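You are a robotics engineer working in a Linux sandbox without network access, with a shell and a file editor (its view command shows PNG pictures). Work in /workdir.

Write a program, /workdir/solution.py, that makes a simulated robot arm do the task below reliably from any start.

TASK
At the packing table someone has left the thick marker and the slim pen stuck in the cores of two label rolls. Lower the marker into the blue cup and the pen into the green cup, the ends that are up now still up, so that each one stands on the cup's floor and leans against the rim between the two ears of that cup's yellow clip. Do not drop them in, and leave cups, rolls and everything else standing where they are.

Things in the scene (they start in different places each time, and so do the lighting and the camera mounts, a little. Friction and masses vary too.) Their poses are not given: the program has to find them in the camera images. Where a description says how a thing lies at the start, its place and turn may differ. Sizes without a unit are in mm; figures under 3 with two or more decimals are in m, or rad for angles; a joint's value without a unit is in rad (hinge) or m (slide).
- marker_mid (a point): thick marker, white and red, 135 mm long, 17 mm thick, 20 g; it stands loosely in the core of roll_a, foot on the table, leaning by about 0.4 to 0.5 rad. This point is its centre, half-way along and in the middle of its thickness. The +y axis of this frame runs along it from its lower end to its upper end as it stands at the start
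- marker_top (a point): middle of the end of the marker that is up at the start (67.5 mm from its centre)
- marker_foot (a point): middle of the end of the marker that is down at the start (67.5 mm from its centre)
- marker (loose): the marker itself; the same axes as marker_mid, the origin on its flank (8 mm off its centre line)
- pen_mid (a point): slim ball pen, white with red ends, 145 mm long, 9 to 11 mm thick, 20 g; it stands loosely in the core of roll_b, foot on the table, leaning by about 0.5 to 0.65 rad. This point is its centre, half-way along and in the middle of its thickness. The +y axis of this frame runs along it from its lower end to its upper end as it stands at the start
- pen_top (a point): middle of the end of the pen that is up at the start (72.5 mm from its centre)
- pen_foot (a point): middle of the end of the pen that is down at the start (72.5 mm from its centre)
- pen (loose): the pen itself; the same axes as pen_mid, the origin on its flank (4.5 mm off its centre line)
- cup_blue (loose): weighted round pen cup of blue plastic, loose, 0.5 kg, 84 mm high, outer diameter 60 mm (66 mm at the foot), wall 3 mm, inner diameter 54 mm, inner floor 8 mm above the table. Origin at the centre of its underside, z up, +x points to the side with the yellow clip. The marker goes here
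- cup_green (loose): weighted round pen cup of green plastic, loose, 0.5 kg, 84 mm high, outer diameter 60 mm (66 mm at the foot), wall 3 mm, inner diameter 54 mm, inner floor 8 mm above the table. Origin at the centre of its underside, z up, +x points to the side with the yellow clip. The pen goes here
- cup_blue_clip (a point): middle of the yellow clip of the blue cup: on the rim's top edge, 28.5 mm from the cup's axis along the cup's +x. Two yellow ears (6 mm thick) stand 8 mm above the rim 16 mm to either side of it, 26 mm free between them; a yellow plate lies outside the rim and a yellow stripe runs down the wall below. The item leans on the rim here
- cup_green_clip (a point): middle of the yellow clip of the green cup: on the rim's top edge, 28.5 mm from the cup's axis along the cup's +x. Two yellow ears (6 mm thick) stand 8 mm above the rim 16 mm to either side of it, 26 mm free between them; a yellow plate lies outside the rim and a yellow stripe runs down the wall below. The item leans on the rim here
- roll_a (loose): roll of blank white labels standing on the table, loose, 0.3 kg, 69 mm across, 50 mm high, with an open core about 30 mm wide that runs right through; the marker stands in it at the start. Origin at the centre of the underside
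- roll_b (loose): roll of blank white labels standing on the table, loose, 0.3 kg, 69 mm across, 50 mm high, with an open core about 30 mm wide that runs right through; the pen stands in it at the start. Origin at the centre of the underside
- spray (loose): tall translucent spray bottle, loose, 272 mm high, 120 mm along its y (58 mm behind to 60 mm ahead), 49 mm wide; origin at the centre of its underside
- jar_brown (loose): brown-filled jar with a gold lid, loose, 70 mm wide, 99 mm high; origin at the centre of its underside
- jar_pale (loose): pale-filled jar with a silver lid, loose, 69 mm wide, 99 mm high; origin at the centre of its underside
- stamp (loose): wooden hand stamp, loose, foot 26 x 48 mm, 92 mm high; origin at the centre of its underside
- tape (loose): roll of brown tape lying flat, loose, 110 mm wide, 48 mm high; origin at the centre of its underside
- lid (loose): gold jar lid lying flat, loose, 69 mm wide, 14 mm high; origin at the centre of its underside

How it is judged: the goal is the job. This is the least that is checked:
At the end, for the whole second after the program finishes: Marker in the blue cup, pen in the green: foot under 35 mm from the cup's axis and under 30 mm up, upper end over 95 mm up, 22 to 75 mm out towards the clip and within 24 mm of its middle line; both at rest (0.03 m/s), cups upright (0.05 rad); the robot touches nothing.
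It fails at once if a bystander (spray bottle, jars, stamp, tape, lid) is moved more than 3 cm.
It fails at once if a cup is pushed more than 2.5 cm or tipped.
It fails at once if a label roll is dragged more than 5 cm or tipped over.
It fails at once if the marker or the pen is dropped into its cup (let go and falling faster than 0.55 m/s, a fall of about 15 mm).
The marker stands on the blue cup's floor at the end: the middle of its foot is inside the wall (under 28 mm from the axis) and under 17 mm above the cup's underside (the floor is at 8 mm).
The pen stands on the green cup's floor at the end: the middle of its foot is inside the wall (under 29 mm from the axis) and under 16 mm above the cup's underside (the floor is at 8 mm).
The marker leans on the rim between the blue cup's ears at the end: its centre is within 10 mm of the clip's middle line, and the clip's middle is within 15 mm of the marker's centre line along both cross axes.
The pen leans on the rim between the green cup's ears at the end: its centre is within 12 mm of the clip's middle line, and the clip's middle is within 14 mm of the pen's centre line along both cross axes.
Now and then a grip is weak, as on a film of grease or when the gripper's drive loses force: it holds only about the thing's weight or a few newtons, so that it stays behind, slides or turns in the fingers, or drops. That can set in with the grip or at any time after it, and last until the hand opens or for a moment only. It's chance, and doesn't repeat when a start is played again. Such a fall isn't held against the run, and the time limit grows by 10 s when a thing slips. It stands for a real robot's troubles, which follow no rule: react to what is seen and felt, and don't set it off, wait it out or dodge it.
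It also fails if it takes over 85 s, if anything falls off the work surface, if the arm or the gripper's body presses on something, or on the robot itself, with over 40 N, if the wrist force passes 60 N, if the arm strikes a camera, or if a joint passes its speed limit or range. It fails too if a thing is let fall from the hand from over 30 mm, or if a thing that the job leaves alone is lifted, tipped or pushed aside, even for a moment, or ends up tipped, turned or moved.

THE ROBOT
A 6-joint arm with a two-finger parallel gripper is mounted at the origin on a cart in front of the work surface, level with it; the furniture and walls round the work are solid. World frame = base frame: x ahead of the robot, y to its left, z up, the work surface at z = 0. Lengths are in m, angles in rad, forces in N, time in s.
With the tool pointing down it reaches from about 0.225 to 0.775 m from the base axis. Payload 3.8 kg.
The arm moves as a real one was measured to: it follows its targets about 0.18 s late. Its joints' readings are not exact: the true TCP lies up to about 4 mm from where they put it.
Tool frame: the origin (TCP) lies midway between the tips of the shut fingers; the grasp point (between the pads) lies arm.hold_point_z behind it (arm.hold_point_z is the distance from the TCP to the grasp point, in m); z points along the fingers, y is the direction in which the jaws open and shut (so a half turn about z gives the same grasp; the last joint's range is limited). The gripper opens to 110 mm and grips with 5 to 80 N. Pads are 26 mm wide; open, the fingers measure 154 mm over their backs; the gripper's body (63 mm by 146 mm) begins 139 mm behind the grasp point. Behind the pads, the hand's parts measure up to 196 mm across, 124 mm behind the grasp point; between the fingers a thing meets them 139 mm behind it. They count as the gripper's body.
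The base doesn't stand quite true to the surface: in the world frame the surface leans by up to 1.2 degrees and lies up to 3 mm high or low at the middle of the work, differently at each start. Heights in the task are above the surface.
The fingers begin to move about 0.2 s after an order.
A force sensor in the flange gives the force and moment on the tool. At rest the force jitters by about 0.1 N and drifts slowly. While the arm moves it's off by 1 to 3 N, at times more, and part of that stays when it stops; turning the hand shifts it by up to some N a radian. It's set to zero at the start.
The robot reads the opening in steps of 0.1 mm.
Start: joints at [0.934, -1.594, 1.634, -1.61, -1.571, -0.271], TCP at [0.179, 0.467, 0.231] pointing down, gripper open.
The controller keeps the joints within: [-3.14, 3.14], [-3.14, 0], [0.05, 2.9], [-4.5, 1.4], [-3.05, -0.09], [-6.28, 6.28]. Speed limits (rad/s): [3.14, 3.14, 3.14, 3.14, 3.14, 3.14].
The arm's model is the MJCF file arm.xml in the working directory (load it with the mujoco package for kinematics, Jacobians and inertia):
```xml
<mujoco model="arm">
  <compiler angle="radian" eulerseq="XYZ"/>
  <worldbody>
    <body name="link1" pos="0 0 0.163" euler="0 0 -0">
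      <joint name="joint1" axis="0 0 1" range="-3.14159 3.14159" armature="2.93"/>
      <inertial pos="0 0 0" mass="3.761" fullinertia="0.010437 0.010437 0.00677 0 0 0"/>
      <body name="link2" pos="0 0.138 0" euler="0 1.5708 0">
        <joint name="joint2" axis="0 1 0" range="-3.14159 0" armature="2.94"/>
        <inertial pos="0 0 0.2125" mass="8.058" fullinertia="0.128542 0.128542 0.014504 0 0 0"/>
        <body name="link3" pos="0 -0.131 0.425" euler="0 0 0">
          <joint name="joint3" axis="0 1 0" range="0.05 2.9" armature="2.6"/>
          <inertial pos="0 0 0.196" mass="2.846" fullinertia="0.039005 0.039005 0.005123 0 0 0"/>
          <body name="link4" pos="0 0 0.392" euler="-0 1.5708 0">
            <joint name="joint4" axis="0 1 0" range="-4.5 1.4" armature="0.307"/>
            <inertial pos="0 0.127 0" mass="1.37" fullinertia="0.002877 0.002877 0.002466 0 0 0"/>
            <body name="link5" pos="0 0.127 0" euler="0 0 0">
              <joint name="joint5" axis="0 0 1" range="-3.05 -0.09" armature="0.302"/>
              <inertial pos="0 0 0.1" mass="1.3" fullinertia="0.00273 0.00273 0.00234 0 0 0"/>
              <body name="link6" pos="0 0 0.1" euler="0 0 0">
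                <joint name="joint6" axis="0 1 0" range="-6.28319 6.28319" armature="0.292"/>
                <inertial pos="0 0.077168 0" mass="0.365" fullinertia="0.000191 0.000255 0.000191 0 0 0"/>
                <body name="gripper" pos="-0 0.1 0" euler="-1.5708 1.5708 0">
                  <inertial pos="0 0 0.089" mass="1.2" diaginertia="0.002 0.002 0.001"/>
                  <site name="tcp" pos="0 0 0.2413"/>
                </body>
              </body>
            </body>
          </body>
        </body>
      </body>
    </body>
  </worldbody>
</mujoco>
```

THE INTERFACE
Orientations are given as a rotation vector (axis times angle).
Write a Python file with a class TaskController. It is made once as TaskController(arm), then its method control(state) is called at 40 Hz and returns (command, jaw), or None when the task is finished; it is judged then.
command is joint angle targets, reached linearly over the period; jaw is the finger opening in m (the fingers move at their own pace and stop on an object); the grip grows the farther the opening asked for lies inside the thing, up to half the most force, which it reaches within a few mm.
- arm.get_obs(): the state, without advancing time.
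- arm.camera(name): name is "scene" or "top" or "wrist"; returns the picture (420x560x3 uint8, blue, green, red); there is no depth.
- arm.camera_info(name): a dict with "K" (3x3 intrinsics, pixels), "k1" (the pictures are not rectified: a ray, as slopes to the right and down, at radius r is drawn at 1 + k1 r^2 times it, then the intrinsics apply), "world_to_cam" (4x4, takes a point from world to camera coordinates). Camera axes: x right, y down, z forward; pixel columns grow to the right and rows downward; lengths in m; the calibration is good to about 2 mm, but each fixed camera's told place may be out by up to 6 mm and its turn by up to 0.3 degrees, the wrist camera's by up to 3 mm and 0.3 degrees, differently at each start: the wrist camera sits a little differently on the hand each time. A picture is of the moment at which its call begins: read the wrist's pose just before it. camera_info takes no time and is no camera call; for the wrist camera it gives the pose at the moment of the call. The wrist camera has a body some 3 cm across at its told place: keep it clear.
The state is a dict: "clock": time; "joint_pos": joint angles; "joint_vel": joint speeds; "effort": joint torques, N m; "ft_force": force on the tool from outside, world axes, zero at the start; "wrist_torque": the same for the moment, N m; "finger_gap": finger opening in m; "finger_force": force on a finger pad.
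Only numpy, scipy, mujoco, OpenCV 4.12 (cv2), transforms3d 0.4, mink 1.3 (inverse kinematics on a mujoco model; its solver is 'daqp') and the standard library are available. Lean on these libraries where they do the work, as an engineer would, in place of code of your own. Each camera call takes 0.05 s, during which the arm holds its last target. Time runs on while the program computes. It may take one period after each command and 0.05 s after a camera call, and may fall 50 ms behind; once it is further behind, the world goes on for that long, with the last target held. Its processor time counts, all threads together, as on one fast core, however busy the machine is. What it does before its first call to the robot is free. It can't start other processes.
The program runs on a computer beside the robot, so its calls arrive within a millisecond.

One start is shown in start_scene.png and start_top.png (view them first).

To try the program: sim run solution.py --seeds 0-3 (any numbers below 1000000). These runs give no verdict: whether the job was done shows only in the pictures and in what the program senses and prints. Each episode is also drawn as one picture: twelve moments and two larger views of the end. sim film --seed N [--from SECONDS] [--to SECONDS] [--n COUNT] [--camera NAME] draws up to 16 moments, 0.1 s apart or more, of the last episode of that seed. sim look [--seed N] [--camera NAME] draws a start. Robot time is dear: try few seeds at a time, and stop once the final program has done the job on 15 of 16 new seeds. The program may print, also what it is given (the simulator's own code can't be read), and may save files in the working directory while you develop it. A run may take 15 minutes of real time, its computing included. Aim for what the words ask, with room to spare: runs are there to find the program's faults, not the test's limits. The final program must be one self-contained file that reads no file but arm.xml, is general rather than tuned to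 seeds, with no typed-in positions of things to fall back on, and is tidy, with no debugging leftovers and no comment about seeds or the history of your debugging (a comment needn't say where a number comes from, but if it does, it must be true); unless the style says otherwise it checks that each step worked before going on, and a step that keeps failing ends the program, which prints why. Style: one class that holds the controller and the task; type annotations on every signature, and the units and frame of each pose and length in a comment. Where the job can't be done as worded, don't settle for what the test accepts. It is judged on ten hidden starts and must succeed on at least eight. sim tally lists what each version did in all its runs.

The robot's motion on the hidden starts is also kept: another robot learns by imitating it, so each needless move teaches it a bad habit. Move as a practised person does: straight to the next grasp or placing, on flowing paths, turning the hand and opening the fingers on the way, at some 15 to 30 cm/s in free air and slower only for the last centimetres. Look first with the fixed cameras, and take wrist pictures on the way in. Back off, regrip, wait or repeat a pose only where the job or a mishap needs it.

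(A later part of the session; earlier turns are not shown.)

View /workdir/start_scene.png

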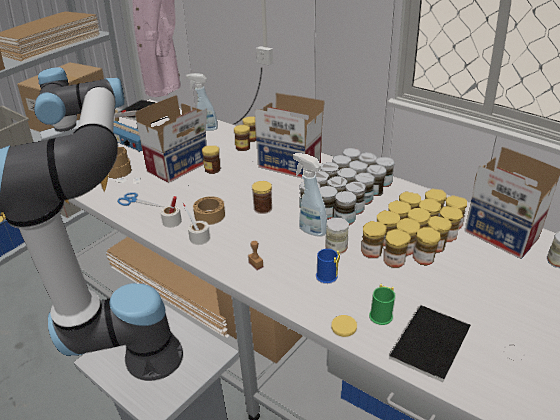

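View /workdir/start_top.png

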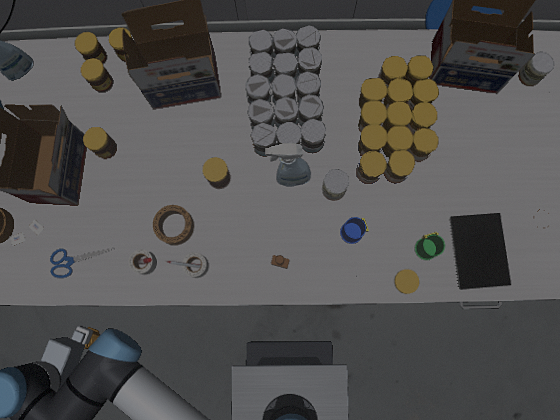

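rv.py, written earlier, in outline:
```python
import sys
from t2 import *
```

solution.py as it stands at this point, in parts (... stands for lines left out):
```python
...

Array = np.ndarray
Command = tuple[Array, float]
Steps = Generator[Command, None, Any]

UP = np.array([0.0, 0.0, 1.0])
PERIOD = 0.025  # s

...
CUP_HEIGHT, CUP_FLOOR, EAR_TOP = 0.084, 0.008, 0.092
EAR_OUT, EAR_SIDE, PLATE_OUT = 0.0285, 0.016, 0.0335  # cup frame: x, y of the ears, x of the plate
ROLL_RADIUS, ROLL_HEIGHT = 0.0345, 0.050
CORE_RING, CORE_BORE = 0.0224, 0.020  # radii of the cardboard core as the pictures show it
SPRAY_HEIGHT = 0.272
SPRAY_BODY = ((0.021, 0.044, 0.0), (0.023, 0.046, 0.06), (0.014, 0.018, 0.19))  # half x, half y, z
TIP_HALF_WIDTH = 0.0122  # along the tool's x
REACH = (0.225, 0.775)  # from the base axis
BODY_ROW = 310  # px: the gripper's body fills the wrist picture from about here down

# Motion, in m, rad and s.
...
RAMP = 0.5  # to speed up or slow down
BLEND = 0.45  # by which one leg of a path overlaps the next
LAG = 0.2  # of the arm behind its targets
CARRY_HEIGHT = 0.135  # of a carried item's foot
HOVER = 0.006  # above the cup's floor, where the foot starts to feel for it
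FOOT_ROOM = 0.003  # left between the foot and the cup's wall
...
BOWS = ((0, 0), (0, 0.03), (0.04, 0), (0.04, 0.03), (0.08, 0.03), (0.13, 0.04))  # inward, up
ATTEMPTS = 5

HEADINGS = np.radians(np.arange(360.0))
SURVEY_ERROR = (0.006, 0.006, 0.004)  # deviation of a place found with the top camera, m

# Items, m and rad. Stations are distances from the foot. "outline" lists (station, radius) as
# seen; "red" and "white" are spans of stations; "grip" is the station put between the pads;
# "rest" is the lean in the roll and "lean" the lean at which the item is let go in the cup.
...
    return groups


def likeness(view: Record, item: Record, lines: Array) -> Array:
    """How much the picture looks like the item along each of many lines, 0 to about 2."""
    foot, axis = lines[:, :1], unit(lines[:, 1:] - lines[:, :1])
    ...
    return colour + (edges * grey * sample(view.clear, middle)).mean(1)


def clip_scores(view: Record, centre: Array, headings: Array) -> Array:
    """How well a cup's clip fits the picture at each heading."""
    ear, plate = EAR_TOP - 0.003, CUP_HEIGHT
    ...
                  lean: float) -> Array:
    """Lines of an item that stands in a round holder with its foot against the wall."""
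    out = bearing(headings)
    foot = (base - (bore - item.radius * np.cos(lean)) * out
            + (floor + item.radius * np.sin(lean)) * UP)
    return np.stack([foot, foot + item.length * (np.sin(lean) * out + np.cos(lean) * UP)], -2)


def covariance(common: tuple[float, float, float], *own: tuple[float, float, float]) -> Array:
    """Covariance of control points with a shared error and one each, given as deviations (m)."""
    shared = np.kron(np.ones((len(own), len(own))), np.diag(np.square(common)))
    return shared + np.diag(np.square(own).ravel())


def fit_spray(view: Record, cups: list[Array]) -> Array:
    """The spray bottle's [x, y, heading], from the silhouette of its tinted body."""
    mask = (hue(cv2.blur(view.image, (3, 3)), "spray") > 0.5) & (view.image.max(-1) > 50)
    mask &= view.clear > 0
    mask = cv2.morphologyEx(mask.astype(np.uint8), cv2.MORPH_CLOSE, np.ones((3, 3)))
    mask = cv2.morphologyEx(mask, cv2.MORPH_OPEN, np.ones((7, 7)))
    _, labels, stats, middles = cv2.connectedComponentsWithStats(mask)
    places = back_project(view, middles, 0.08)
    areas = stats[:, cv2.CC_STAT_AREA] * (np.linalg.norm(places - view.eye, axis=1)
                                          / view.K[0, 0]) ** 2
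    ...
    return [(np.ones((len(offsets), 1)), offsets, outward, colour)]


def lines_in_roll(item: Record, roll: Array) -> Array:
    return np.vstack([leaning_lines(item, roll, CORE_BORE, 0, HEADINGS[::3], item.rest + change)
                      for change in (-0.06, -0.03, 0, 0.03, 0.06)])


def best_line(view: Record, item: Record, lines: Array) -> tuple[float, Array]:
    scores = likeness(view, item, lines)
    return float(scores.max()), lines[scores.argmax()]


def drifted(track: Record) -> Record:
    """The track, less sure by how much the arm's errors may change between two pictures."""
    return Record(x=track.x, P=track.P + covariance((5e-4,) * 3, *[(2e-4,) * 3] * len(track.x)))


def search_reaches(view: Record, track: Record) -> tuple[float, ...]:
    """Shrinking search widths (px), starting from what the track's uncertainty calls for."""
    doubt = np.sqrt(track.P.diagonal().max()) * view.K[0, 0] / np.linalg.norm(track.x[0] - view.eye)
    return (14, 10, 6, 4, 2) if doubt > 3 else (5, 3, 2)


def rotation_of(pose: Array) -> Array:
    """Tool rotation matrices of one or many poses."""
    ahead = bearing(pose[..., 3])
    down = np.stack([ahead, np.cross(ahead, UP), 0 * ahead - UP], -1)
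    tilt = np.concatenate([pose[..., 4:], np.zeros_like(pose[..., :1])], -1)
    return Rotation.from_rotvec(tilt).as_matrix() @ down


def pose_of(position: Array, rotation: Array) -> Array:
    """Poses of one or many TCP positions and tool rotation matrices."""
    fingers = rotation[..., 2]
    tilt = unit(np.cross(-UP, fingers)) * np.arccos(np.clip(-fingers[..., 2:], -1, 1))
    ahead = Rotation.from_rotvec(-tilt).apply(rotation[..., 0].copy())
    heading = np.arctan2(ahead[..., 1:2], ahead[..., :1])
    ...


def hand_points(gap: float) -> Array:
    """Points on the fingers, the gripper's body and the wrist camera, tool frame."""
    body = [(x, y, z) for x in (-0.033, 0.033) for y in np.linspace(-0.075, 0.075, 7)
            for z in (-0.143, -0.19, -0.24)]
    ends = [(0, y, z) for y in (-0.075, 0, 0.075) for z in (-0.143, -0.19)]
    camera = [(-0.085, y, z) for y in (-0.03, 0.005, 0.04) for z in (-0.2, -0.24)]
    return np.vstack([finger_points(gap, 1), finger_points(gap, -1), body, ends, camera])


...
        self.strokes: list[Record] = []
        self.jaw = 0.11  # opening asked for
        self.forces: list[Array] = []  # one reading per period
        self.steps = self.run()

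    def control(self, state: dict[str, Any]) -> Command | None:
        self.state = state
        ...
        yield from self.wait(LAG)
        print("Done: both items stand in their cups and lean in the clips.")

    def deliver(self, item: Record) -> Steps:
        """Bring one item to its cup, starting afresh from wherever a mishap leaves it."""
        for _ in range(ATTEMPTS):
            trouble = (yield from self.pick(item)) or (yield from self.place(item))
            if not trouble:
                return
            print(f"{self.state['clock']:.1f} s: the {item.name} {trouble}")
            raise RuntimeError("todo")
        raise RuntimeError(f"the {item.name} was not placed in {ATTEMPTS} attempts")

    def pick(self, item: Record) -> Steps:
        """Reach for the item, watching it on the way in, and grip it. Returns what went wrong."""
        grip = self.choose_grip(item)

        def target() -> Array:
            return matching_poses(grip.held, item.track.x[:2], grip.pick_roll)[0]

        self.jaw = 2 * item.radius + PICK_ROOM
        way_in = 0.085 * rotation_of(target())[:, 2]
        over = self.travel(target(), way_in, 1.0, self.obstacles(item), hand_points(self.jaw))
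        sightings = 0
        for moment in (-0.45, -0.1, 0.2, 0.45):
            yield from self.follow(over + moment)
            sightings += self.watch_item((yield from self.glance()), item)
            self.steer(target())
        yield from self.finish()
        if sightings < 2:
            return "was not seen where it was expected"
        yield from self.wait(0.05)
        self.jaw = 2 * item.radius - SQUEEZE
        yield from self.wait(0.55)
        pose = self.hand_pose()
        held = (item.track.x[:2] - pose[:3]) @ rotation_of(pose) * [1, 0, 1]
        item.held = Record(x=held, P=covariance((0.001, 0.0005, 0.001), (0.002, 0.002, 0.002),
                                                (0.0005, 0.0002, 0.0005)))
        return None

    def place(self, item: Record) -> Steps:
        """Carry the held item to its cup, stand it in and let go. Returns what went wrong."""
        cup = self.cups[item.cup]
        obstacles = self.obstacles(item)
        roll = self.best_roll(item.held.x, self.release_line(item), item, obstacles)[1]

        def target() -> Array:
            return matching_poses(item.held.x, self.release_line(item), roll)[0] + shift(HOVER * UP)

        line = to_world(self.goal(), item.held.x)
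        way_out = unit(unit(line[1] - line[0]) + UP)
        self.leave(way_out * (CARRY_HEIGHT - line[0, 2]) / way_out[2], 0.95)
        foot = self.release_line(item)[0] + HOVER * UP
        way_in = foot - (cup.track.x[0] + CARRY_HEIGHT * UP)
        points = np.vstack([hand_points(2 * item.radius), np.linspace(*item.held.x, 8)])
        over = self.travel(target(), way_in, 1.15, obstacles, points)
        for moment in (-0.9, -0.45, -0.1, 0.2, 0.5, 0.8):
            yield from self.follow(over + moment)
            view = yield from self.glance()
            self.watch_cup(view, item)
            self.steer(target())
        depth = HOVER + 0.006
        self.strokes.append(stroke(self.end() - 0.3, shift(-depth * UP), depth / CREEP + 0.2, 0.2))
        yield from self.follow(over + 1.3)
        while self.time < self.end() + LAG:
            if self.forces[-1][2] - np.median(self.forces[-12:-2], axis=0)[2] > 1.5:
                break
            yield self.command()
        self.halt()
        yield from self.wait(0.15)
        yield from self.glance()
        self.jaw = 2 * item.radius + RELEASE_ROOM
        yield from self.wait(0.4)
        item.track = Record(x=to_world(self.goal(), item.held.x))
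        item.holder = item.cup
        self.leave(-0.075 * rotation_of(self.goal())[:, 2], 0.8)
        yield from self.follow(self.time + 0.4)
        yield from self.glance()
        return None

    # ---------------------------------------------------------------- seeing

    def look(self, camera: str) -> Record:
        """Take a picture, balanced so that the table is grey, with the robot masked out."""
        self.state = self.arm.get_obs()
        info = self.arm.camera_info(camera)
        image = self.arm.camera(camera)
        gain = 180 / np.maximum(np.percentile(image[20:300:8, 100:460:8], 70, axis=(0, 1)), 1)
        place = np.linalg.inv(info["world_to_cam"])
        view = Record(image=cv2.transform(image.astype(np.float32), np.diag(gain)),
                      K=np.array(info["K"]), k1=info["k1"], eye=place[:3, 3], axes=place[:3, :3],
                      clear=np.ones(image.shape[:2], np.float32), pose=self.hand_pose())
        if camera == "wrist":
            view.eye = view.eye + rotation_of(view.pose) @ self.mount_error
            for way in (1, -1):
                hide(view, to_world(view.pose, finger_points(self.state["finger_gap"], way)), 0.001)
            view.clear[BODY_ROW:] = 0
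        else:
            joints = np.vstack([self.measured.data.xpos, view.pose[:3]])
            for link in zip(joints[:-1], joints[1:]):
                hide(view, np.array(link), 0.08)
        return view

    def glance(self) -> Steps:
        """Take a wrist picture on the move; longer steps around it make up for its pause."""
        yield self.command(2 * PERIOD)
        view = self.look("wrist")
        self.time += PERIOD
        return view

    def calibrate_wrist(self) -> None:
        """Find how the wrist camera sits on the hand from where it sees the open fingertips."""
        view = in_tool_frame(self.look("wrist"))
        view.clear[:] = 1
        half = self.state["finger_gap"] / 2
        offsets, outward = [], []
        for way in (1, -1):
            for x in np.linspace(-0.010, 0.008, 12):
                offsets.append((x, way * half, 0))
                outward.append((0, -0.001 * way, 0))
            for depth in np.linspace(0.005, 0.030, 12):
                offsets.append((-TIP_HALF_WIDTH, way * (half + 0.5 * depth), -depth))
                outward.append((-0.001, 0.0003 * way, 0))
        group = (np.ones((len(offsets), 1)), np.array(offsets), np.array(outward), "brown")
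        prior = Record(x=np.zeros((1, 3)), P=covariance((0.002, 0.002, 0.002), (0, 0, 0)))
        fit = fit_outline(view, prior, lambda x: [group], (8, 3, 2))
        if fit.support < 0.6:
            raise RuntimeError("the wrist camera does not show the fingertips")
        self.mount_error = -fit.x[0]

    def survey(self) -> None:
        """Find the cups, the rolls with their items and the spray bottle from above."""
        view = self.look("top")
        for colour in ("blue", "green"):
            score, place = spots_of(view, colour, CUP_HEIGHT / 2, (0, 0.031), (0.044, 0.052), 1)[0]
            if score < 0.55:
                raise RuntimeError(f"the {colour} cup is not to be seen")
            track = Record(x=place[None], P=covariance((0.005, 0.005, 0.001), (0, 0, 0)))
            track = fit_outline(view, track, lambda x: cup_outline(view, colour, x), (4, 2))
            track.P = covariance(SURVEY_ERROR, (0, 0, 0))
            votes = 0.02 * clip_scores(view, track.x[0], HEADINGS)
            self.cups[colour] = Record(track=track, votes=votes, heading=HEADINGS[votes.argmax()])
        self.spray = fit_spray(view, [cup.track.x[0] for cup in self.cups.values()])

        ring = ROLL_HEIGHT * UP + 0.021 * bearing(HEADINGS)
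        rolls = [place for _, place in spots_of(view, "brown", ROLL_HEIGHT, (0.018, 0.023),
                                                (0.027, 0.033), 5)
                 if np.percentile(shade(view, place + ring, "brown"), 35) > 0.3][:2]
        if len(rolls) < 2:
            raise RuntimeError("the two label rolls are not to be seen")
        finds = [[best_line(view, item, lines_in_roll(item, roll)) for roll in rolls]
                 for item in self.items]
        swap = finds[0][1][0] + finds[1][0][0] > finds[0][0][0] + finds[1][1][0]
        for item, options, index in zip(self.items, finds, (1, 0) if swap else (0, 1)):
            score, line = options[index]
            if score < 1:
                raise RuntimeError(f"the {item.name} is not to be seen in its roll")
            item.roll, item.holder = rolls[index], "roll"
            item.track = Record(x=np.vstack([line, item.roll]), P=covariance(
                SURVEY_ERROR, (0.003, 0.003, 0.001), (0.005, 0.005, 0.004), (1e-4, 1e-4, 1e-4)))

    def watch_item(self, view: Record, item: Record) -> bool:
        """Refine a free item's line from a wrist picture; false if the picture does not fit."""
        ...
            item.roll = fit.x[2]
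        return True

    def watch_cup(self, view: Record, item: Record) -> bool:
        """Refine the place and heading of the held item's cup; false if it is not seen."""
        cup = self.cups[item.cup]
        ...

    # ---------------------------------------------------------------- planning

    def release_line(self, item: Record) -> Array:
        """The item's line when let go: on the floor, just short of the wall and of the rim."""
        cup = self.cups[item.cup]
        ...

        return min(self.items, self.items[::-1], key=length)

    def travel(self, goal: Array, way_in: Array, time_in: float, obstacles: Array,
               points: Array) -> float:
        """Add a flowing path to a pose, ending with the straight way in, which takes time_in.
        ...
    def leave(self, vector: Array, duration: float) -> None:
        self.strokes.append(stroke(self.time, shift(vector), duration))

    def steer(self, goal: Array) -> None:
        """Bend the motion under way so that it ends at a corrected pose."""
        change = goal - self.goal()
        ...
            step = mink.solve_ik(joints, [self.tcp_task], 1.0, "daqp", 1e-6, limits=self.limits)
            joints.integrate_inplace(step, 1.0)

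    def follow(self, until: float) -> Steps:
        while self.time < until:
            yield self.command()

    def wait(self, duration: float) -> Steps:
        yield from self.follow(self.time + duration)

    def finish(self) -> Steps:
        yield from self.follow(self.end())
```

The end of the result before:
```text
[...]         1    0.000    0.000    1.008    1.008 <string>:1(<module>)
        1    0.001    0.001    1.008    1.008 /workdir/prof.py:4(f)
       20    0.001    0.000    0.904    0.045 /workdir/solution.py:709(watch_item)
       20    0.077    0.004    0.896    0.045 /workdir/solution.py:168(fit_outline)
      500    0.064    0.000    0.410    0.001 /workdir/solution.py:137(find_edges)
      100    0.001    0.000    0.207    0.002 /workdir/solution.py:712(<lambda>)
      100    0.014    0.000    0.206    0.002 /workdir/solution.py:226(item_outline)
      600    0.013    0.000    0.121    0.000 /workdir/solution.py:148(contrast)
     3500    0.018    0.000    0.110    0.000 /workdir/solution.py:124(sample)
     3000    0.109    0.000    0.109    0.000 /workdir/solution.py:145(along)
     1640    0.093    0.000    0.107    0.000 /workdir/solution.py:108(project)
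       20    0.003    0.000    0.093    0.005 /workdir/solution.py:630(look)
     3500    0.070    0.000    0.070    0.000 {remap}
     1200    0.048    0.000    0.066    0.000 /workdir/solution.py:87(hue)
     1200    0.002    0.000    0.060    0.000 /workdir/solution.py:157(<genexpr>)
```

```bash
cd /workdir; cp solution.py v1.py; python - <<'E'
s=open('solution.py').read()
def rep(a,b):
    global s
    assert s.count(a)==1,(s.count(a),a); s=s.replace(a,b)
def between(a,b,new):
    global s
    i=s.index(a);j=s.index(b,i);s=s[:i]+new+s[j:]
rep("Steps = Generator[Command, None, Any]\n","Steps = Generator[Command, None, Any]\nMishap = InterruptedError  # a step went wrong and is worth another attempt\n")
rep("0.0224, 0.020","0.0224, 0.019")
between("CARRY_HEIGHT =","HEADINGS =",'''FREE_HEIGHT = 0.18  # of the empty hand's TCP between one thing and the next
CARRY_HEIGHT = 0.135  # of a carried item's lower end
HOVER, SLIPPED_HOVER = 0.005, 0.022  # above the expected touch, where feeling for it starts
OVERTRAVEL = 0.006  # beyond the expected touch, where it ends
FOOT_ROOM = 0.003  # left between the foot and the cup's wall
PICK_ROOM, RELEASE_ROOM = 0.030, 0.016  # opening beyond the item's thickness
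GRIP_DEPTH = 0.012  # of the gripped station behind the fingertips
LYING = 1.1  # lean beyond which an item counts as lying
ROLLS = np.linspace(-1.2, 1.2, 13)  # of the hand about the item, to choose from
BOWS = ((0, 0), (0, 0.03), (0.04, 0), (0.04, 0.03), (0.08, 0.03), (0.13, 0.04))  # inward, up
TOUCH_FORCE, BUMP_FORCE, FIRM_GRIP = 1.3, 7.0, 4.0  # N
ATTEMPTS = 6

''')
between("# Items, m and rad.","def unit(",'''# Items, m and rad. Stations are distances from the foot. "outline" lists (station, radius);
# "red" and "white" are spans of stations; "grip" is the station put between the pads and
# "squeeze" the opening asked for then; "rest" is the lean in the roll and "lean" the one at
# which the item is let go in the cup.
ITEMS = (
    dict(name="marker", cup="blue", length=0.135, radius=0.0077, rest=0.45, lean=0.43,
         outline=((0, 0.0060), (0.03, 0.0075), (0.092, 0.0076), (0.135, 0.0056)),
         white=(0.008, 0.088), red=(0.092, 0.135), grip=0.113, squeeze=0.010),
    dict(name="pen", cup="green", length=0.145, radius=0.0042, rest=0.57, lean=0.49,
         outline=((0, 0.0025), (0.008, 0.0040), (0.123, 0.0040), (0.129, 0.0035), (0.139, 0.0013)),
         white=(0.010, 0.122), red=(0.129, 0.139), grip=0.117, squeeze=0.005),
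)


''')
between("def likeness(","def clip_scores(",'''def shaft_evidence(view: Record, middles: Array, spreads: Array) -> Array:
    """How much the picture looks like a grey bar, 0 to 1, given its middles and half widths (px)."""
    step = 1.2 * unit(spreads)
    flanks = [np.abs(sample(view.image, middles + way * spreads + step)
                     - sample(view.image, middles + way * spreads - step)).max(-1)
              for way in (1, -1)]
    body = sample(view.image, middles)
    grey = np.ptp(body, axis=-1) < 0.25 * body.max(-1)
    return grey * np.sqrt(np.minimum(flanks[0] / 40, 1) * np.minimum(flanks[1] / 40, 1))


def cross_sections(view: Record, item: Record, lines: Array, stations: Array
                   ) -> tuple[Array, Array]:
    """Middles and half widths (px) of the item at the stations, for each of many lines."""
    axis = unit(lines[:, 1:] - lines[:, :1])
    side = unit(np.cross(axis, view.eye - lines[:, :1]))
    points = lines[:, :1] + stations[:, None] * axis
    radius = np.interp(stations, *np.transpose(item.outline))[:, None]
    middles = project(view, points)
    return middles, project(view, points + radius * side) - middles


def likeness(view: Record, item: Record, lines: Array) -> Array:
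    """How much the picture looks like the free item along each of many lines, 0 to 2."""
    low, high = item.red
    red, _ = cross_sections(view, item, lines, np.linspace(low + 0.002, high - 0.003, 5))
    ends, spreads = cross_sections(view, item, lines, np.array(item.red))
    width = np.linalg.norm(spreads[:, :1], axis=-1, keepdims=True)
    beyond = ends + unit(ends - ends[:, ::-1]) * (width + 2.5)
    middles, spreads = cross_sections(view, item, lines, np.linspace(*item.white, 12))
    return ((hue(sample(view.image, red), "red") * sample(view.clear, red)).mean(1)
            - hue(sample(view.image, beyond), "red").mean(1)
            + (shaft_evidence(view, middles, spreads) * sample(view.clear, middles)).mean(1))


def held_likeness(view: Record, item: Record, lines: Array) -> Array:
    """How well each line (tool frame) explains where the held item's shaft and red part end."""
    middles, spreads = cross_sections(view, item, lines, np.array([0, 0.02, item.red[0]]))
    along = unit(middles[:, 1:2] - middles[:, :1])
    width = np.linalg.norm(spreads, axis=-1, keepdims=True)
    steps = np.array([-8, -5, -2.5, 3, 5, 7, 10, 14, 20, 28])[:, None]  # px from the foot's end
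    probes = middles[:, :1] + along * (steps - 0.7 * width[:, :1])
    shaft = shaft_evidence(view, probes, spreads[:, 1:2])
    clear = sample(view.clear, probes)[:, 3:]
    red = hue(sample(view.image, middles[:, 2:] + along * ([[2], [-2]] - 0.7 * width[:, 2:])), "red")
    return ((shaft[:, 3:] * clear).sum(1) / np.maximum(clear.sum(1), 2) - shaft[:, :3].mean(1)
            + 0.5 * (red[:, 0] - red[:, 1]))


''')
rep('''    foot = (base - (bore - item.radius * np.cos(lean)) * out
            + (floor + item.radius * np.sin(lean)) * UP)
''','''    radius = item.outline[0][1]
    foot = base - (bore - radius * np.cos(lean)) * out + (floor + radius * np.sin(lean)) * UP
''')
between("def lines_in_roll(","def best_line(",'''def lines_in_roll(item: Record, roll: Array) -> Array:
    return np.vstack([leaning_lines(item, roll, CORE_BORE, 0, HEADINGS[::3], item.rest + change)
                      for change in (-0.06, -0.03, 0, 0.03, 0.06)])


def lines_in_cup(item: Record, cup: Array) -> Array:
    """Lines of the item leaning on the rim any way round, its foot at or short of the wall."""
    return np.vstack([leaning_lines(item, cup, CUP_BORE - room, CUP_FLOOR, HEADINGS[::3],
                                    item.lean + 0.06 - room / (CUP_HEIGHT + 0.01))
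                      for room in (0, 0.003, 0.007, 0.014, 0.024)])


def lines_on_table(view: Record, item: Record, top_height: float, foot_height: float) -> Array:
    """Lines with the ends at given heights whose red part covers a red patch within reach."""
    red = (hue(view.image, "red") * view.clear > 0.45) & (view.image[..., 2] > 70)
    _, _, stats, middles = cv2.connectedComponentsWithStats(red.astype(np.uint8))
    station, rise = np.mean(item.red), (top_height - foot_height) / item.length
    places = back_project(view, middles, foot_height + rise * station)
    areas = stats[:, cv2.CC_STAT_AREA] * (np.linalg.norm(places - view.eye, axis=1)
                                          / view.K[0, 0]) ** 2
    misfit = np.abs(np.log(areas / (1.4 * item.radius * np.ptp(item.red))))
    misfit[np.hypot(*places.T[:2]) > REACH[1]] = np.inf
    axes = np.sqrt(1 - rise ** 2) * bearing(HEADINGS[::2]) + rise * UP
    ends = np.array([-station, item.length - station])[:, None] * axes[:, None]
    return (places[misfit.argsort()[:6], None, None] + ends).reshape(-1, 2, 3)


def lean_of(line: Array) -> float:
    """A line's angle from upright."""
    return float(np.arccos(unit(line[1] - line[0])[2]))


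''')
rep("(14, 10, 6, 4, 2) if doubt > 3 else (5, 3, 2)","(14, 9, 5, 2) if doubt > 3 else (5, 2)")
rep('''    return np.vstack([finger_points(gap, 1), finger_points(gap, -1), body, ends, camera])''',
'''    wrist = 0.06 * bearing(HEADINGS[::60]) - 0.31 * UP
    return np.vstack([finger_points(gap, 1), finger_points(gap, -1), body, ends, camera, wrist])''')
rep("the gripper's body and the wrist camera, tool","the gripper's body, the wrist and its camera, tool")
rep("        self.steps = self.run()\n","        self.carrying = False\n        self.steps = self.run()\n")
between("    def deliver(","    # ---------------------------------------------------------------- seeing",'''    def deliver(self, item: Record) -> Steps:
        """Bring one item to its cup, starting afresh from wherever a mishap leaves it."""
        for _ in range(ATTEMPTS):
            try:
                if not self.carrying:
                    yield from self.pick(item)
                yield from self.place(item)
                return
            except Mishap as mishap:
                print(f"{self.state['clock']:.1f} s, {item.name}: {mishap}")
            if not self.carrying:
                yield from self.find_again(item)
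                if self.stands_right(item):
                    return
        if self.carrying:
            self.brake()
            yield from self.finish()
        raise RuntimeError(f"the {item.name} was not placed in {ATTEMPTS} attempts")

    def pick(self, item: Record) -> Steps:
        """Reach for the item, watching it on the way in, and grip it."""
        obstacles = self.obstacles(item)
        grip = self.choose_grip(item, obstacles)
        on_table = grip.depth < GRIP_DEPTH

        def target() -> Array:
            pose = matching_poses(grip.held, item.track.x[:2], grip.roll)[0]
            return pose + shift(on_table * HOVER * UP)

        self.jaw = 2 * item.radius + PICK_ROOM
        fingers = rotation_of(target())[:, 2]
        distance = max((target()[2] - FREE_HEIGHT) / fingers[2], 0.06)
        time_in = RAMP + distance / 0.17
        over = self.travel(target(), distance * fingers, time_in, obstacles, hand_points(self.jaw))
        arrival = over - BLEND + time_in
        sightings = 0
        for moment in (over - 0.45, *np.linspace(over - 0.15, arrival - 0.2, 3)):
            yield from self.follow(moment)
            sightings += self.watch_item((yield from self.glance()), item)
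            self.steer(target())
            if moment > over and not sightings:
                raise Mishap("it is not where it was expected")
        if on_table:
            if (yield from self.feel_down(arrival, HOVER)):
                tips = to_world(self.goal(), finger_points(self.jaw, 1))
                item.track.x[:, 2] += tips[:, 2].min() + item.radius - item.track.x[:, 2].min()
            self.leave(0.001 * UP, 0.2)
        yield from self.follow(arrival + 0.05)
        self.jaw = item.squeeze
        yield from self.wait(0.5)
        if self.state["finger_force"] < FIRM_GRIP:
            raise Mishap("the grip is empty or weak")
        pose = self.hand_pose()
        held = (item.track.x[:2] - pose[:3]) @ rotation_of(pose) * [1, 0, 1]
        item.held, item.gripped, item.slipped = Record(x=held, P=HELD_ERROR), held, False
        item.holder, self.carrying = None, True

    def place(self, item: Record) -> Steps:
        """Carry the held item to its cup, stand it on the floor, let go and look at it."""
        cup, obstacles = self.cups[item.cup], self.obstacles(item)
        _, turn, roll = self.choose_release(item, item.held.x, obstacles)
        aim = item.held.x  # the held line that sets the hand's tilt

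        def hover() -> float:
            return SLIPPED_HOVER if item.slipped else HOVER

        def target() -> Array:
            line = self.release_line(item, turn)
            pose = matching_poses(aim, line, roll)[0]
            return pose + shift(line[0] + hover() * UP - to_world(pose, item.held.x)[0])

        line = to_world(self.goal(), item.held.x)
        way_out = UP + unit(line[1] - line[0]) * (lean_of(line) < LYING)
        self.leave(way_out / way_out[2] * max(CARRY_HEIGHT - line[:, 2].min(), 0), 0.95)
        way_in = self.release_line(item, turn)[0] - cup.track.x[0] + (hover() - CARRY_HEIGHT) * UP
        points = np.vstack([hand_points(2 * item.radius), np.linspace(*item.held.x, 8)])
        time_in = 1.15
        over = self.travel(target(), way_in, time_in, obstacles, points)
        arrival = over - BLEND + time_in
        sightings = 0
        for moment in over + np.array([-0.8, -0.45, -0.15, 0.1, 0.35]):
            yield from self.follow(moment)
            view = yield from self.glance()
            self.watch_held(view, item)
            sightings += self.watch_cup(view, item)
            aim = aim if item.slipped else item.held.x
            self.steer(target())
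            if moment > over and not sightings:
                self.brake()
                raise Mishap("its cup is not where it was expected")
        if item.slipped:  # it may swing freely, so it is given its lean only once inside the cup
            yield from self.follow(arrival - 0.2)
            aim = item.held.x
            _, roll = self.best_roll(aim, self.release_line(item, turn), item, obstacles)
            self.steer(target())
            arrival = self.end()
        if not (yield from self.feel_down(arrival, hover())):
            print(f"{self.state['clock']:.1f} s, {item.name}: lowered fully, no floor felt")

        self.jaw, self.carrying = 2 * item.radius + RELEASE_ROOM, False
        item.holder = item.cup
        item.track = Record(x=self.release_line(item, turn), P=STANDING_ERROR)
        yield from self.wait(0.2)
        self.withdraw()
        yield from self.wait(0.4)
        if not (self.watch_item((yield from self.glance()), item) and self.stands_right(item)):
            raise Mishap("it is not seen to lean in the clip")

    def feel_down(self, arrival: float, height: float) -> Steps:
        """Run on from the way in into a creep that stops on touch; false if nothing is felt."""
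        depth = height + OVERTRAVEL
        self.strokes.append(stroke(max(arrival - 0.25, self.time), shift(-depth * UP),
                                   depth / CREEP + 0.2, 0.2))
        yield from self.follow(arrival + LAG)
        start, end = len(self.forces), self.end() + LAG
        while self.time < end:
            yield self.command()
            if self.forces[-1][2] - np.median(self.forces[start - 3:], axis=0)[2] > TOUCH_FORCE:
                self.halt()
                return True
            self.guard()
        return False

    def find_again(self, item: Record) -> Steps:
        """Open the hand and find the item: with the wrist camera, or else from above."""
        self.brake()
        self.jaw = 2 * item.radius + PICK_ROOM
        yield from self.wait(0.3)
        self.withdraw()
        yield from self.follow(self.end() + 0.3, guarded=False)
        if self.search(self.look("wrist"), item) or self.search(self.look("top"), item):
            return
        back = self.goal()
        back[:3], back[4:] = (REACH[0] + 0.06) * unit(back[:3] * [1, 1, 0]) + 0.25 * UP, 0
        self.travel(back, np.zeros(3), BLEND, self.obstacles(item), hand_points(self.jaw))
        yield from self.follow(self.end() + LAG, guarded=False)
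        if not (self.search(self.look("top"), item) or self.search(self.look("wrist"), item)):
            raise RuntimeError(f"the {item.name} is nowhere to be seen within reach")

    def stands_right(self, item: Record) -> bool:
        """Whether the item, as last seen, stands in its cup and leans between the ears."""
        cup = self.cups[item.cup]
        axes = np.array([bearing(cup.heading), bearing(cup.heading + np.pi / 2), UP])
        foot, top = (item.track.x[:2] - cup.track.x[0]) @ axes.T  # cup frame
        at_rim = foot + (top - foot) * (CUP_HEIGHT - foot[2]) / max(top[2] - foot[2], 0.01)
        return bool(item.holder == item.cup and foot[2] < CUP_FLOOR + 0.007
                    and at_rim[0] > CUP_BORE - item.radius - 0.006
                    and abs(at_rim[1]) < 0.015 - item.radius and abs(foot[1] + top[1]) / 2 < 0.008)

''')
between("    def watch_cup(","    def watch_cup(",'''    def watch_held(self, view: Record, item: Record) -> None:
        """Refine the held item's line, noticing if it has turned or slid between the pads."""
        view = in_tool_frame(view)
        foot, top = item.gripped
        pivot = foot + (top - foot) * item.grip / item.length
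        slant = np.arctan2(top[0] - foot[0], foot[2] - top[2])
        turns, slides = (grid.ravel() for grid in np.meshgrid(
            np.arange(-slant - 0.1, 0.15, 0.02), np.arange(0, 0.025, 0.004)))
        axes = np.c_[np.sin(slant + turns), 0 * turns, -np.cos(slant + turns)]
        stations = np.c_[-item.grip - slides, item.length - item.grip - slides]
        lines = pivot + stations[..., None] * axes[:, None] + item.held.x * [0, 1, 0]
        scores = held_likeness(view, item, np.vstack([item.held.x[None], lines]))
        gains = scores[1:] - scores[0] - 5 * slides - 0.4 * np.maximum(turns, 0)
        best = gains.argmax()
        moved = np.linalg.norm(lines[best, 0] - item.held.x[0])
        if gains[best] > 0.3 and scores[1 + best] > 0.4 and moved > 0.004:
            if not item.slipped:
                print(f"{self.state['clock']:.1f} s, {item.name}: it has moved between the pads")
            item.held, item.slipped = Record(x=lines[best], P=HELD_ERROR), True
        fit = fit_outline(view, item.held, lambda x: item_outline(view, item, x), (3,), item.length)
        if fit.support > 0.5:
            item.held = fit

    def search(self, view: Record, item: Record) -> bool:
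        """Look for a lost item in its roll, in its cup and on the table; true if it is found."""
        for other in self.items:
            if other is not item:
                hide(view, other.track.x[:2], other.radius + 0.008)
        low = item.radius
        places = [("roll", 0.15, lines_in_roll(item, item.roll)),
                  (item.cup, 0.15, lines_in_cup(item, self.cups[item.cup].track.x[0])),
                  (None, 0.0, lines_on_table(view, item, low, low))]
        places += [(None, -0.25, lines_on_table(view, item, *heights))
                   for high in (0.035, 0.065) for heights in ((high, low), (low, high))]
        finds = [(*best_line(view, item, lines), bonus, holder) for holder, bonus, lines in places]
        score, line, bonus, holder = max(finds, key=lambda find: find[0] + find[2])
        if score + bonus < 1.2:
            return False
        item.holder = holder
        if holder == "roll":
            item.track = Record(x=np.vstack([line, item.roll]), P=IN_ROLL_ERROR)
        else:
            item.track = Record(x=line, P=STANDING_ERROR if holder else FALLEN_ERROR)
        if view.camera == "wrist":
            self.watch_item(view, item)
        return True

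''')
rep('''            item.track = Record(x=np.vstack([line, item.roll]), P=covariance(
                SURVEY_ERROR, (0.003, 0.003, 0.001), (0.005, 0.005, 0.004), (1e-4, 1e-4, 1e-4)))
''','''            item.track = Record(x=np.vstack([line, item.roll]), P=IN_ROLL_ERROR)
''')
rep("track.P = covariance(SURVEY_ERROR, (0, 0, 0))","track.P = CUP_ERROR")
rep("SURVEY_ERROR = (0.006, 0.006, 0.004)  # deviation of a place found with the top camera, m\n","")
rep("shared + np.diag(np.square(own).ravel())\n",'''shared + np.diag(np.square(own).ravel())


# How unsure a track is when it is started.
CUP_ERROR = covariance((0.006, 0.006, 0.004), (0, 0, 0))
IN_ROLL_ERROR = covariance((0.006, 0.006, 0.004), (0.003, 0.003, 0.001), (0.005, 0.005, 0.004),
                           (1e-4, 1e-4, 1e-4))
FALLEN_ERROR = covariance((0.006, 0.006, 0.004), (0.004, 0.004, 0.005), (0.002, 0.002, 0.005))
STANDING_ERROR = covariance((5e-4, 5e-4, 5e-4), (0.002, 0.002, 0.001), (0.003, 0.003, 0.003))
HELD_ERROR = covariance((5e-4, 5e-4, 5e-4), (5e-4, 0.002, 5e-4), (2e-4, 2e-4, 2e-4))  # tool frame
''')
rep("np.float32), pose=self.hand_pose())","np.float32), pose=self.hand_pose(),\n                      camera=camera)")
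between("    def release_line(","    def travel(",'''    def release_line(self, item: Record, turn: float = 0.0) -> Array:
        """The item's line when let go: on the floor, just short of the wall and of the rim.

        It leans towards the clip, or by a turn away from it.
        """
        cup = self.cups[item.cup]
        return leaning_lines(item, cup.track.x[0], CUP_BORE - FOOT_ROOM, CUP_FLOOR,
                             cup.heading + turn, item.lean)

    def obstacles(self, item: Record, other_placed: bool = False) -> Array:
        """What the hand must avoid while it deals with the item, margins included."""
        across = bearing(self.spray[2] + np.pi / 2)[:2]
        rows = [(*(self.spray[:2] + along * across), 0.043, SPRAY_HEIGHT + 0.02)
                for along in (-0.04, -0.013, 0.013, 0.04)]
        for colour, cup in self.cups.items():
            margin = 0.001 if colour == item.cup else 0.008
            rows.append((*cup.track.x[0, :2], 0.036 + margin, cup.track.x[0, 2] + EAR_TOP + margin))
        for other in self.items:
            rows.append((*other.roll[:2], ROLL_RADIUS + 0.003, other.roll[2] + ROLL_HEIGHT))
            if other is not item:
                line = self.release_line(other) if other_placed else other.track.x[:2]
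                rows += [(x, y, other.radius + 0.012, z + 0.015)
                         for x, y, z in np.linspace(*line, 5)[2:]]
        return np.array(rows)

    def best_roll(self, held: Array, line: Array, item: Record, obstacles: Array,
                  rolls: Array = ROLLS) -> tuple[float, Array]:
        """Cost and angle of the best roll of the hand about a line.

        Best is upright, clear of things there and on the way down, with the wrist within reach.
        """
        poses = matching_poses(held, line, rolls)
        points = to_world(poses, hand_points(2 * item.radius + PICK_ROOM))
        room = clearance(points, obstacles)
        tcp = np.hypot(*poses.T[:2])
        wrist = np.hypot(*to_world(poses, -WRIST_LENGTH * UP[None])[:, 0].T[:2])
        strain = np.maximum(wrist - np.maximum(tcp, WRIST_REACH[1]), WRIST_REACH[0] - wrist)
        cost = ((poses[:, 4:] ** 2).sum(1) + 0.1 * rolls ** 2
                + 100 * np.maximum(-room, 0) + 30 * np.maximum(strain, 0))
        return cost.min(), rolls[[cost.argmin()]]

    def choose_release(self, item: Record, held: Array, obstacles: Array
                       ) -> tuple[float, float, Array]:
        """Cost, turn away from the clip and roll of the hand for standing a held line in the cup.

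        Where the clip can't be served with that grip, the item is stood in another way round,
        to be gripped anew from there.
        """
        options = []
        for turn in (0, np.pi / 2, -np.pi / 2, np.pi):
            cost, roll = self.best_roll(held, self.release_line(item, turn), item, obstacles)
            options.append((cost + REGRIP_COST * (turn != 0), turn, roll))
            if options[0][0] < REGRIP_COST:
                break
        return min(options, key=lambda option: option[0])

    def choose_grip(self, item: Record, obstacles: Array) -> Record:
        """The line to hold (tool frame) and the hand's roll that suit both the pick and the cup."""
        line = item.track.x[:2]
        lean, grips = lean_of(line), []
        lying = lean > LYING
        height = item.grip * np.cos(lean) + line[0, 2] - line[:, 2].min() + item.radius
        for slant in (lean - np.array([0.3, 0.15]) if lying
                      else item.lean + np.array([0, -0.2, 0.2, 0.4, -0.35])):
            depth = min(GRIP_DEPTH, height - 0.001 - TIP_HALF_WIDTH * np.sin(abs(lean - slant)))
            held = held_line(item, slant, item.grip, depth)
            cost, roll = self.best_roll(held, line, item, obstacles, np.zeros(1) if lying else ROLLS)
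            cost += self.choose_release(item, held, obstacles)[0]
            grips.append(Record(cost=cost, held=held, depth=depth, roll=roll))
            if cost < 0.04:
                break
        return min(grips, key=lambda grip: grip.cost)

    def best_order(self) -> list[Record]:
        """The items in the order that makes for the least travel and the freest grips."""
        def cost(order: list[Record]) -> float:
            stops = [self.base[:3]] + [line[1] for item in order
                                       for line in (item.track.x, self.release_line(item))]
            return np.linalg.norm(np.diff(stops, axis=0), axis=1).sum() + sum(
                self.choose_grip(item, self.obstacles(item, item is order[1])).cost
                for item in order)

        return min(self.items, self.items[::-1], key=cost)

''')
rep("REACH = (0.225, 0.775)  # from the base axis\n","REACH = (0.225, 0.775)  # of the TCP from the base axis\nWRIST_LENGTH, WRIST_REACH = 0.341, (0.27, 0.70)  # its centre: behind the TCP, from the base axis\n")
rep("ATTEMPTS = 6\n","REGRIP_COST = 2.0  # in the planner's measure, the square of the hand's tilt\nATTEMPTS = 6\n")
rep('''    def steer(self''','''    def withdraw(self) -> None:
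        """Draw the empty hand back along its fingers, up to the height at which it travels."""
        fingers = rotation_of(self.goal())[:, 2]
        rise = FREE_HEIGHT - self.goal()[2]
        if rise > 0.005:
            self.leave(fingers * rise / fingers[2], 0.45 + rise / 0.22)

    def brake(self) -> None:
        """Drop the planned path and come smoothly to rest."""
        ramp = 0.3
        now, soon = pose_along(self.base, self.strokes, self.time + np.array([0, PERIOD]))
        change = (soon - now) / PERIOD * ramp
        self.base, self.strokes = now - change / 2, [stroke(self.time - ramp, change, 2 * ramp, ramp)]

    def guard(self) -> None:
        """Raise a mishap if the carried item is gone or the hand runs into something."""
        empty = self.state["finger_force"] < 0.5 and self.state["finger_gap"] < self.jaw + 0.001
        if self.carrying and empty:
            self.carrying = False
            raise Mishap("it slipped out of the hand")
        if len(self.forces) > 12:
            change = np.array(self.forces[-2:]) - np.median(self.forces[-12:-2], axis=0)
            if np.linalg.norm(change, axis=1).min() > BUMP_FORCE:
                self.halt()
                self.forces.clear()
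                raise Mishap("the hand met something on its way")

    def steer(self''')
between("    def follow(","    def wait(",'''    def follow(self, until: float, guarded: bool = True) -> Steps:
        while self.time < until:
            yield self.command()
            if guarded:
                self.guard()

''')
rep('''duration: float) -> Steps:
        yield from self.follow(self.time + duration)''','''duration: float) -> Steps:
        yield from self.follow(self.time + duration, guarded=False)''')
rep("yield from self.follow(self.end())\n","yield from self.follow(self.end(), guarded=False)\n")
rep('''                print(f"{self.state['clock']:.1f} s, {item.name}: {mishap}")
''','''                print(f"{self.state['clock']:.1f} s, {item.name}: {mishap}")
            item.slipped = True
''')
rep("Best is upright, clear of things there and on the way down, with","Best is upright and clear of things, with")
open('solution.py','w').write(s)
E
cat > t3.py <<'E'
from rv import *
import copy
np.set_printoptions(precision=2,suppress=True,linewidth=190)
log,pics,V,c=load(sys.argv[1])
for p,v in zip(pics,V):
    if p['name']=='wrist' and p['obs']['finger_force']>1:
        k=int(p['obs']['finger_gap']<.0085);it=c.items[k];h=p['items'][k].held.x;c.state=p['obs']
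        ax=unit(h[1]-h[0]);piv=h[0]+ax*it.grip
        L=np.array([piv+Rotation.from_rotvec([0,a,0]).apply(h-piv) for a in np.arange(-.12,.13,.02)])
        print('%.2f'%p['obs']['clock'],held_likeness(in_tool_frame(v),it,L),end=' ')
        for a,sl in((0,0),(.25,0),(0,.012)):
            g=piv+Rotation.from_rotvec([0,-a,0]).apply(h-piv+ax*sl);it.gripped=g;it.held=Record(x=g,P=HELD_ERROR);it.slipped=True;t=time.process_time();c.watch_held(v,it);print((it.held.x-h)[0].round(4)*1e3,end='')
        print(round(time.process_time()-t,3))
E
python t3.py d/run_0.319_0.011.pk
```

```text
8.08 [ 0.69  0.68  0.72  0.67  0.75  0.88  0.9   0.76  0.46  0.22 -0.04  0.22  0.26] [-0.1 -0.2  0. ][-1.2 -0.2  3.6][-1.2 -0.2  3.6]0.01
8.53 [ 0.72  0.72  0.74  0.75  0.79  0.88  0.92  0.76  0.45  0.17 -0.05  0.21  0.26] [-0.1 -0.2  0. ][-1.1 -0.3  3.6][-1.1 -0.3  3.6]0.009
8.88 [0.72 0.73 0.76 0.76 0.81 0.91 0.94 0.88 0.65 0.39 0.19 0.19 0.2 ] [-0.  -0.2 -0. ][-1.2 -0.3  3.6][-1.2 -0.3  3.6]0.007
9.18 [0.74 0.76 0.77 0.78 0.82 0.97 0.98 0.86 0.68 0.4  0.17 0.19 0.26] [-0.  -0.3 -0. ][-1.1 -0.3  3.6][-1.1 -0.3  3.6]0.008
9.48 [0.65 0.74 0.76 0.77 0.83 0.97 0.99 0.86 0.65 0.4  0.2  0.19 0.27] [-0.1 -0.2  0. ][-1.2 -0.2  3.6][-1.1 -0.2  3.6]0.009
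9.78 [0.64 0.72 0.75 0.68 0.83 0.98 0.98 0.87 0.61 0.34 0.11 0.19 0.25] [-0.1 -0.2  0. ][-1.1 -0.3  3.6][-1.1 -0.3  3.6]0.011
10.96 [0.75 0.79 0.82 0.8  0.95 0.93 0.81 0.51 0.3  0.25 0.23 0.29 0.27] [-3.3 -0.7  2.7][-3.3 -0.7  2.7][-3.5 -0.7  2.6]0.01
16.68 [ 0.25  0.33  0.27  0.52  0.57  0.57  0.38  0.05 -0.19 -0.09  0.04  0.08  0.13] [-0.  -0.5 -0. ][-3.1 -0.2 -1.6][  0.3   0.  -13.5]0.01
17.13 [ 0.25  0.33  0.3   0.54  0.59  0.57  0.41  0.11 -0.15 -0.09  0.05  0.03  0.13] [-0.  -0.6 -0. ][-3.1 -0.4 -1.6][  0.3   0.  -13.5]0.01
17.48 [ 0.33  0.4   0.55  0.6   0.7   0.77  0.72  0.5   0.22  0.09 -0.01 -0.01  0.11] [-0.  -1.6 -0. ][-3.1 -1.3 -1.7][ -1.7  -0.6 -14.7]0.009
17.78 [ 0.34  0.48  0.54  0.63  0.71  0.79  0.72  0.49  0.18  0.06 -0.01 -0.03  0.14] [-0.  -1.6 -0. ][-3.1 -1.1 -1.6][  0.3  -0.8 -13.5]0.007
18.08 [ 0.32  0.44  0.6   0.63  0.73  0.79  0.71  0.48  0.21  0.05 -0.05 -0.03  0.11] [-0.  -1.8 -0. ][-3.1 -1.3 -1.7][ -1.8  -0.6 -14.7]0.008
18.38 [0.37 0.43 0.56 0.69 0.67 0.81 0.71 0.48 0.24 0.08 0.01 0.01 0.15] [-0.  -1.8 -0. ][-3.1 -1.3 -1.7][  0.3  -1.  -13.5]0.009
19.58 [ 0.42  0.47  0.54  0.56  0.68  0.74  0.6   0.42  0.19  0.03 -0.08  0.13 -0.  ] [-0.  -2.1 -0. ][-5.2 -1.4 -2.8][ -1.8  -1.  -14.7]0.006
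```

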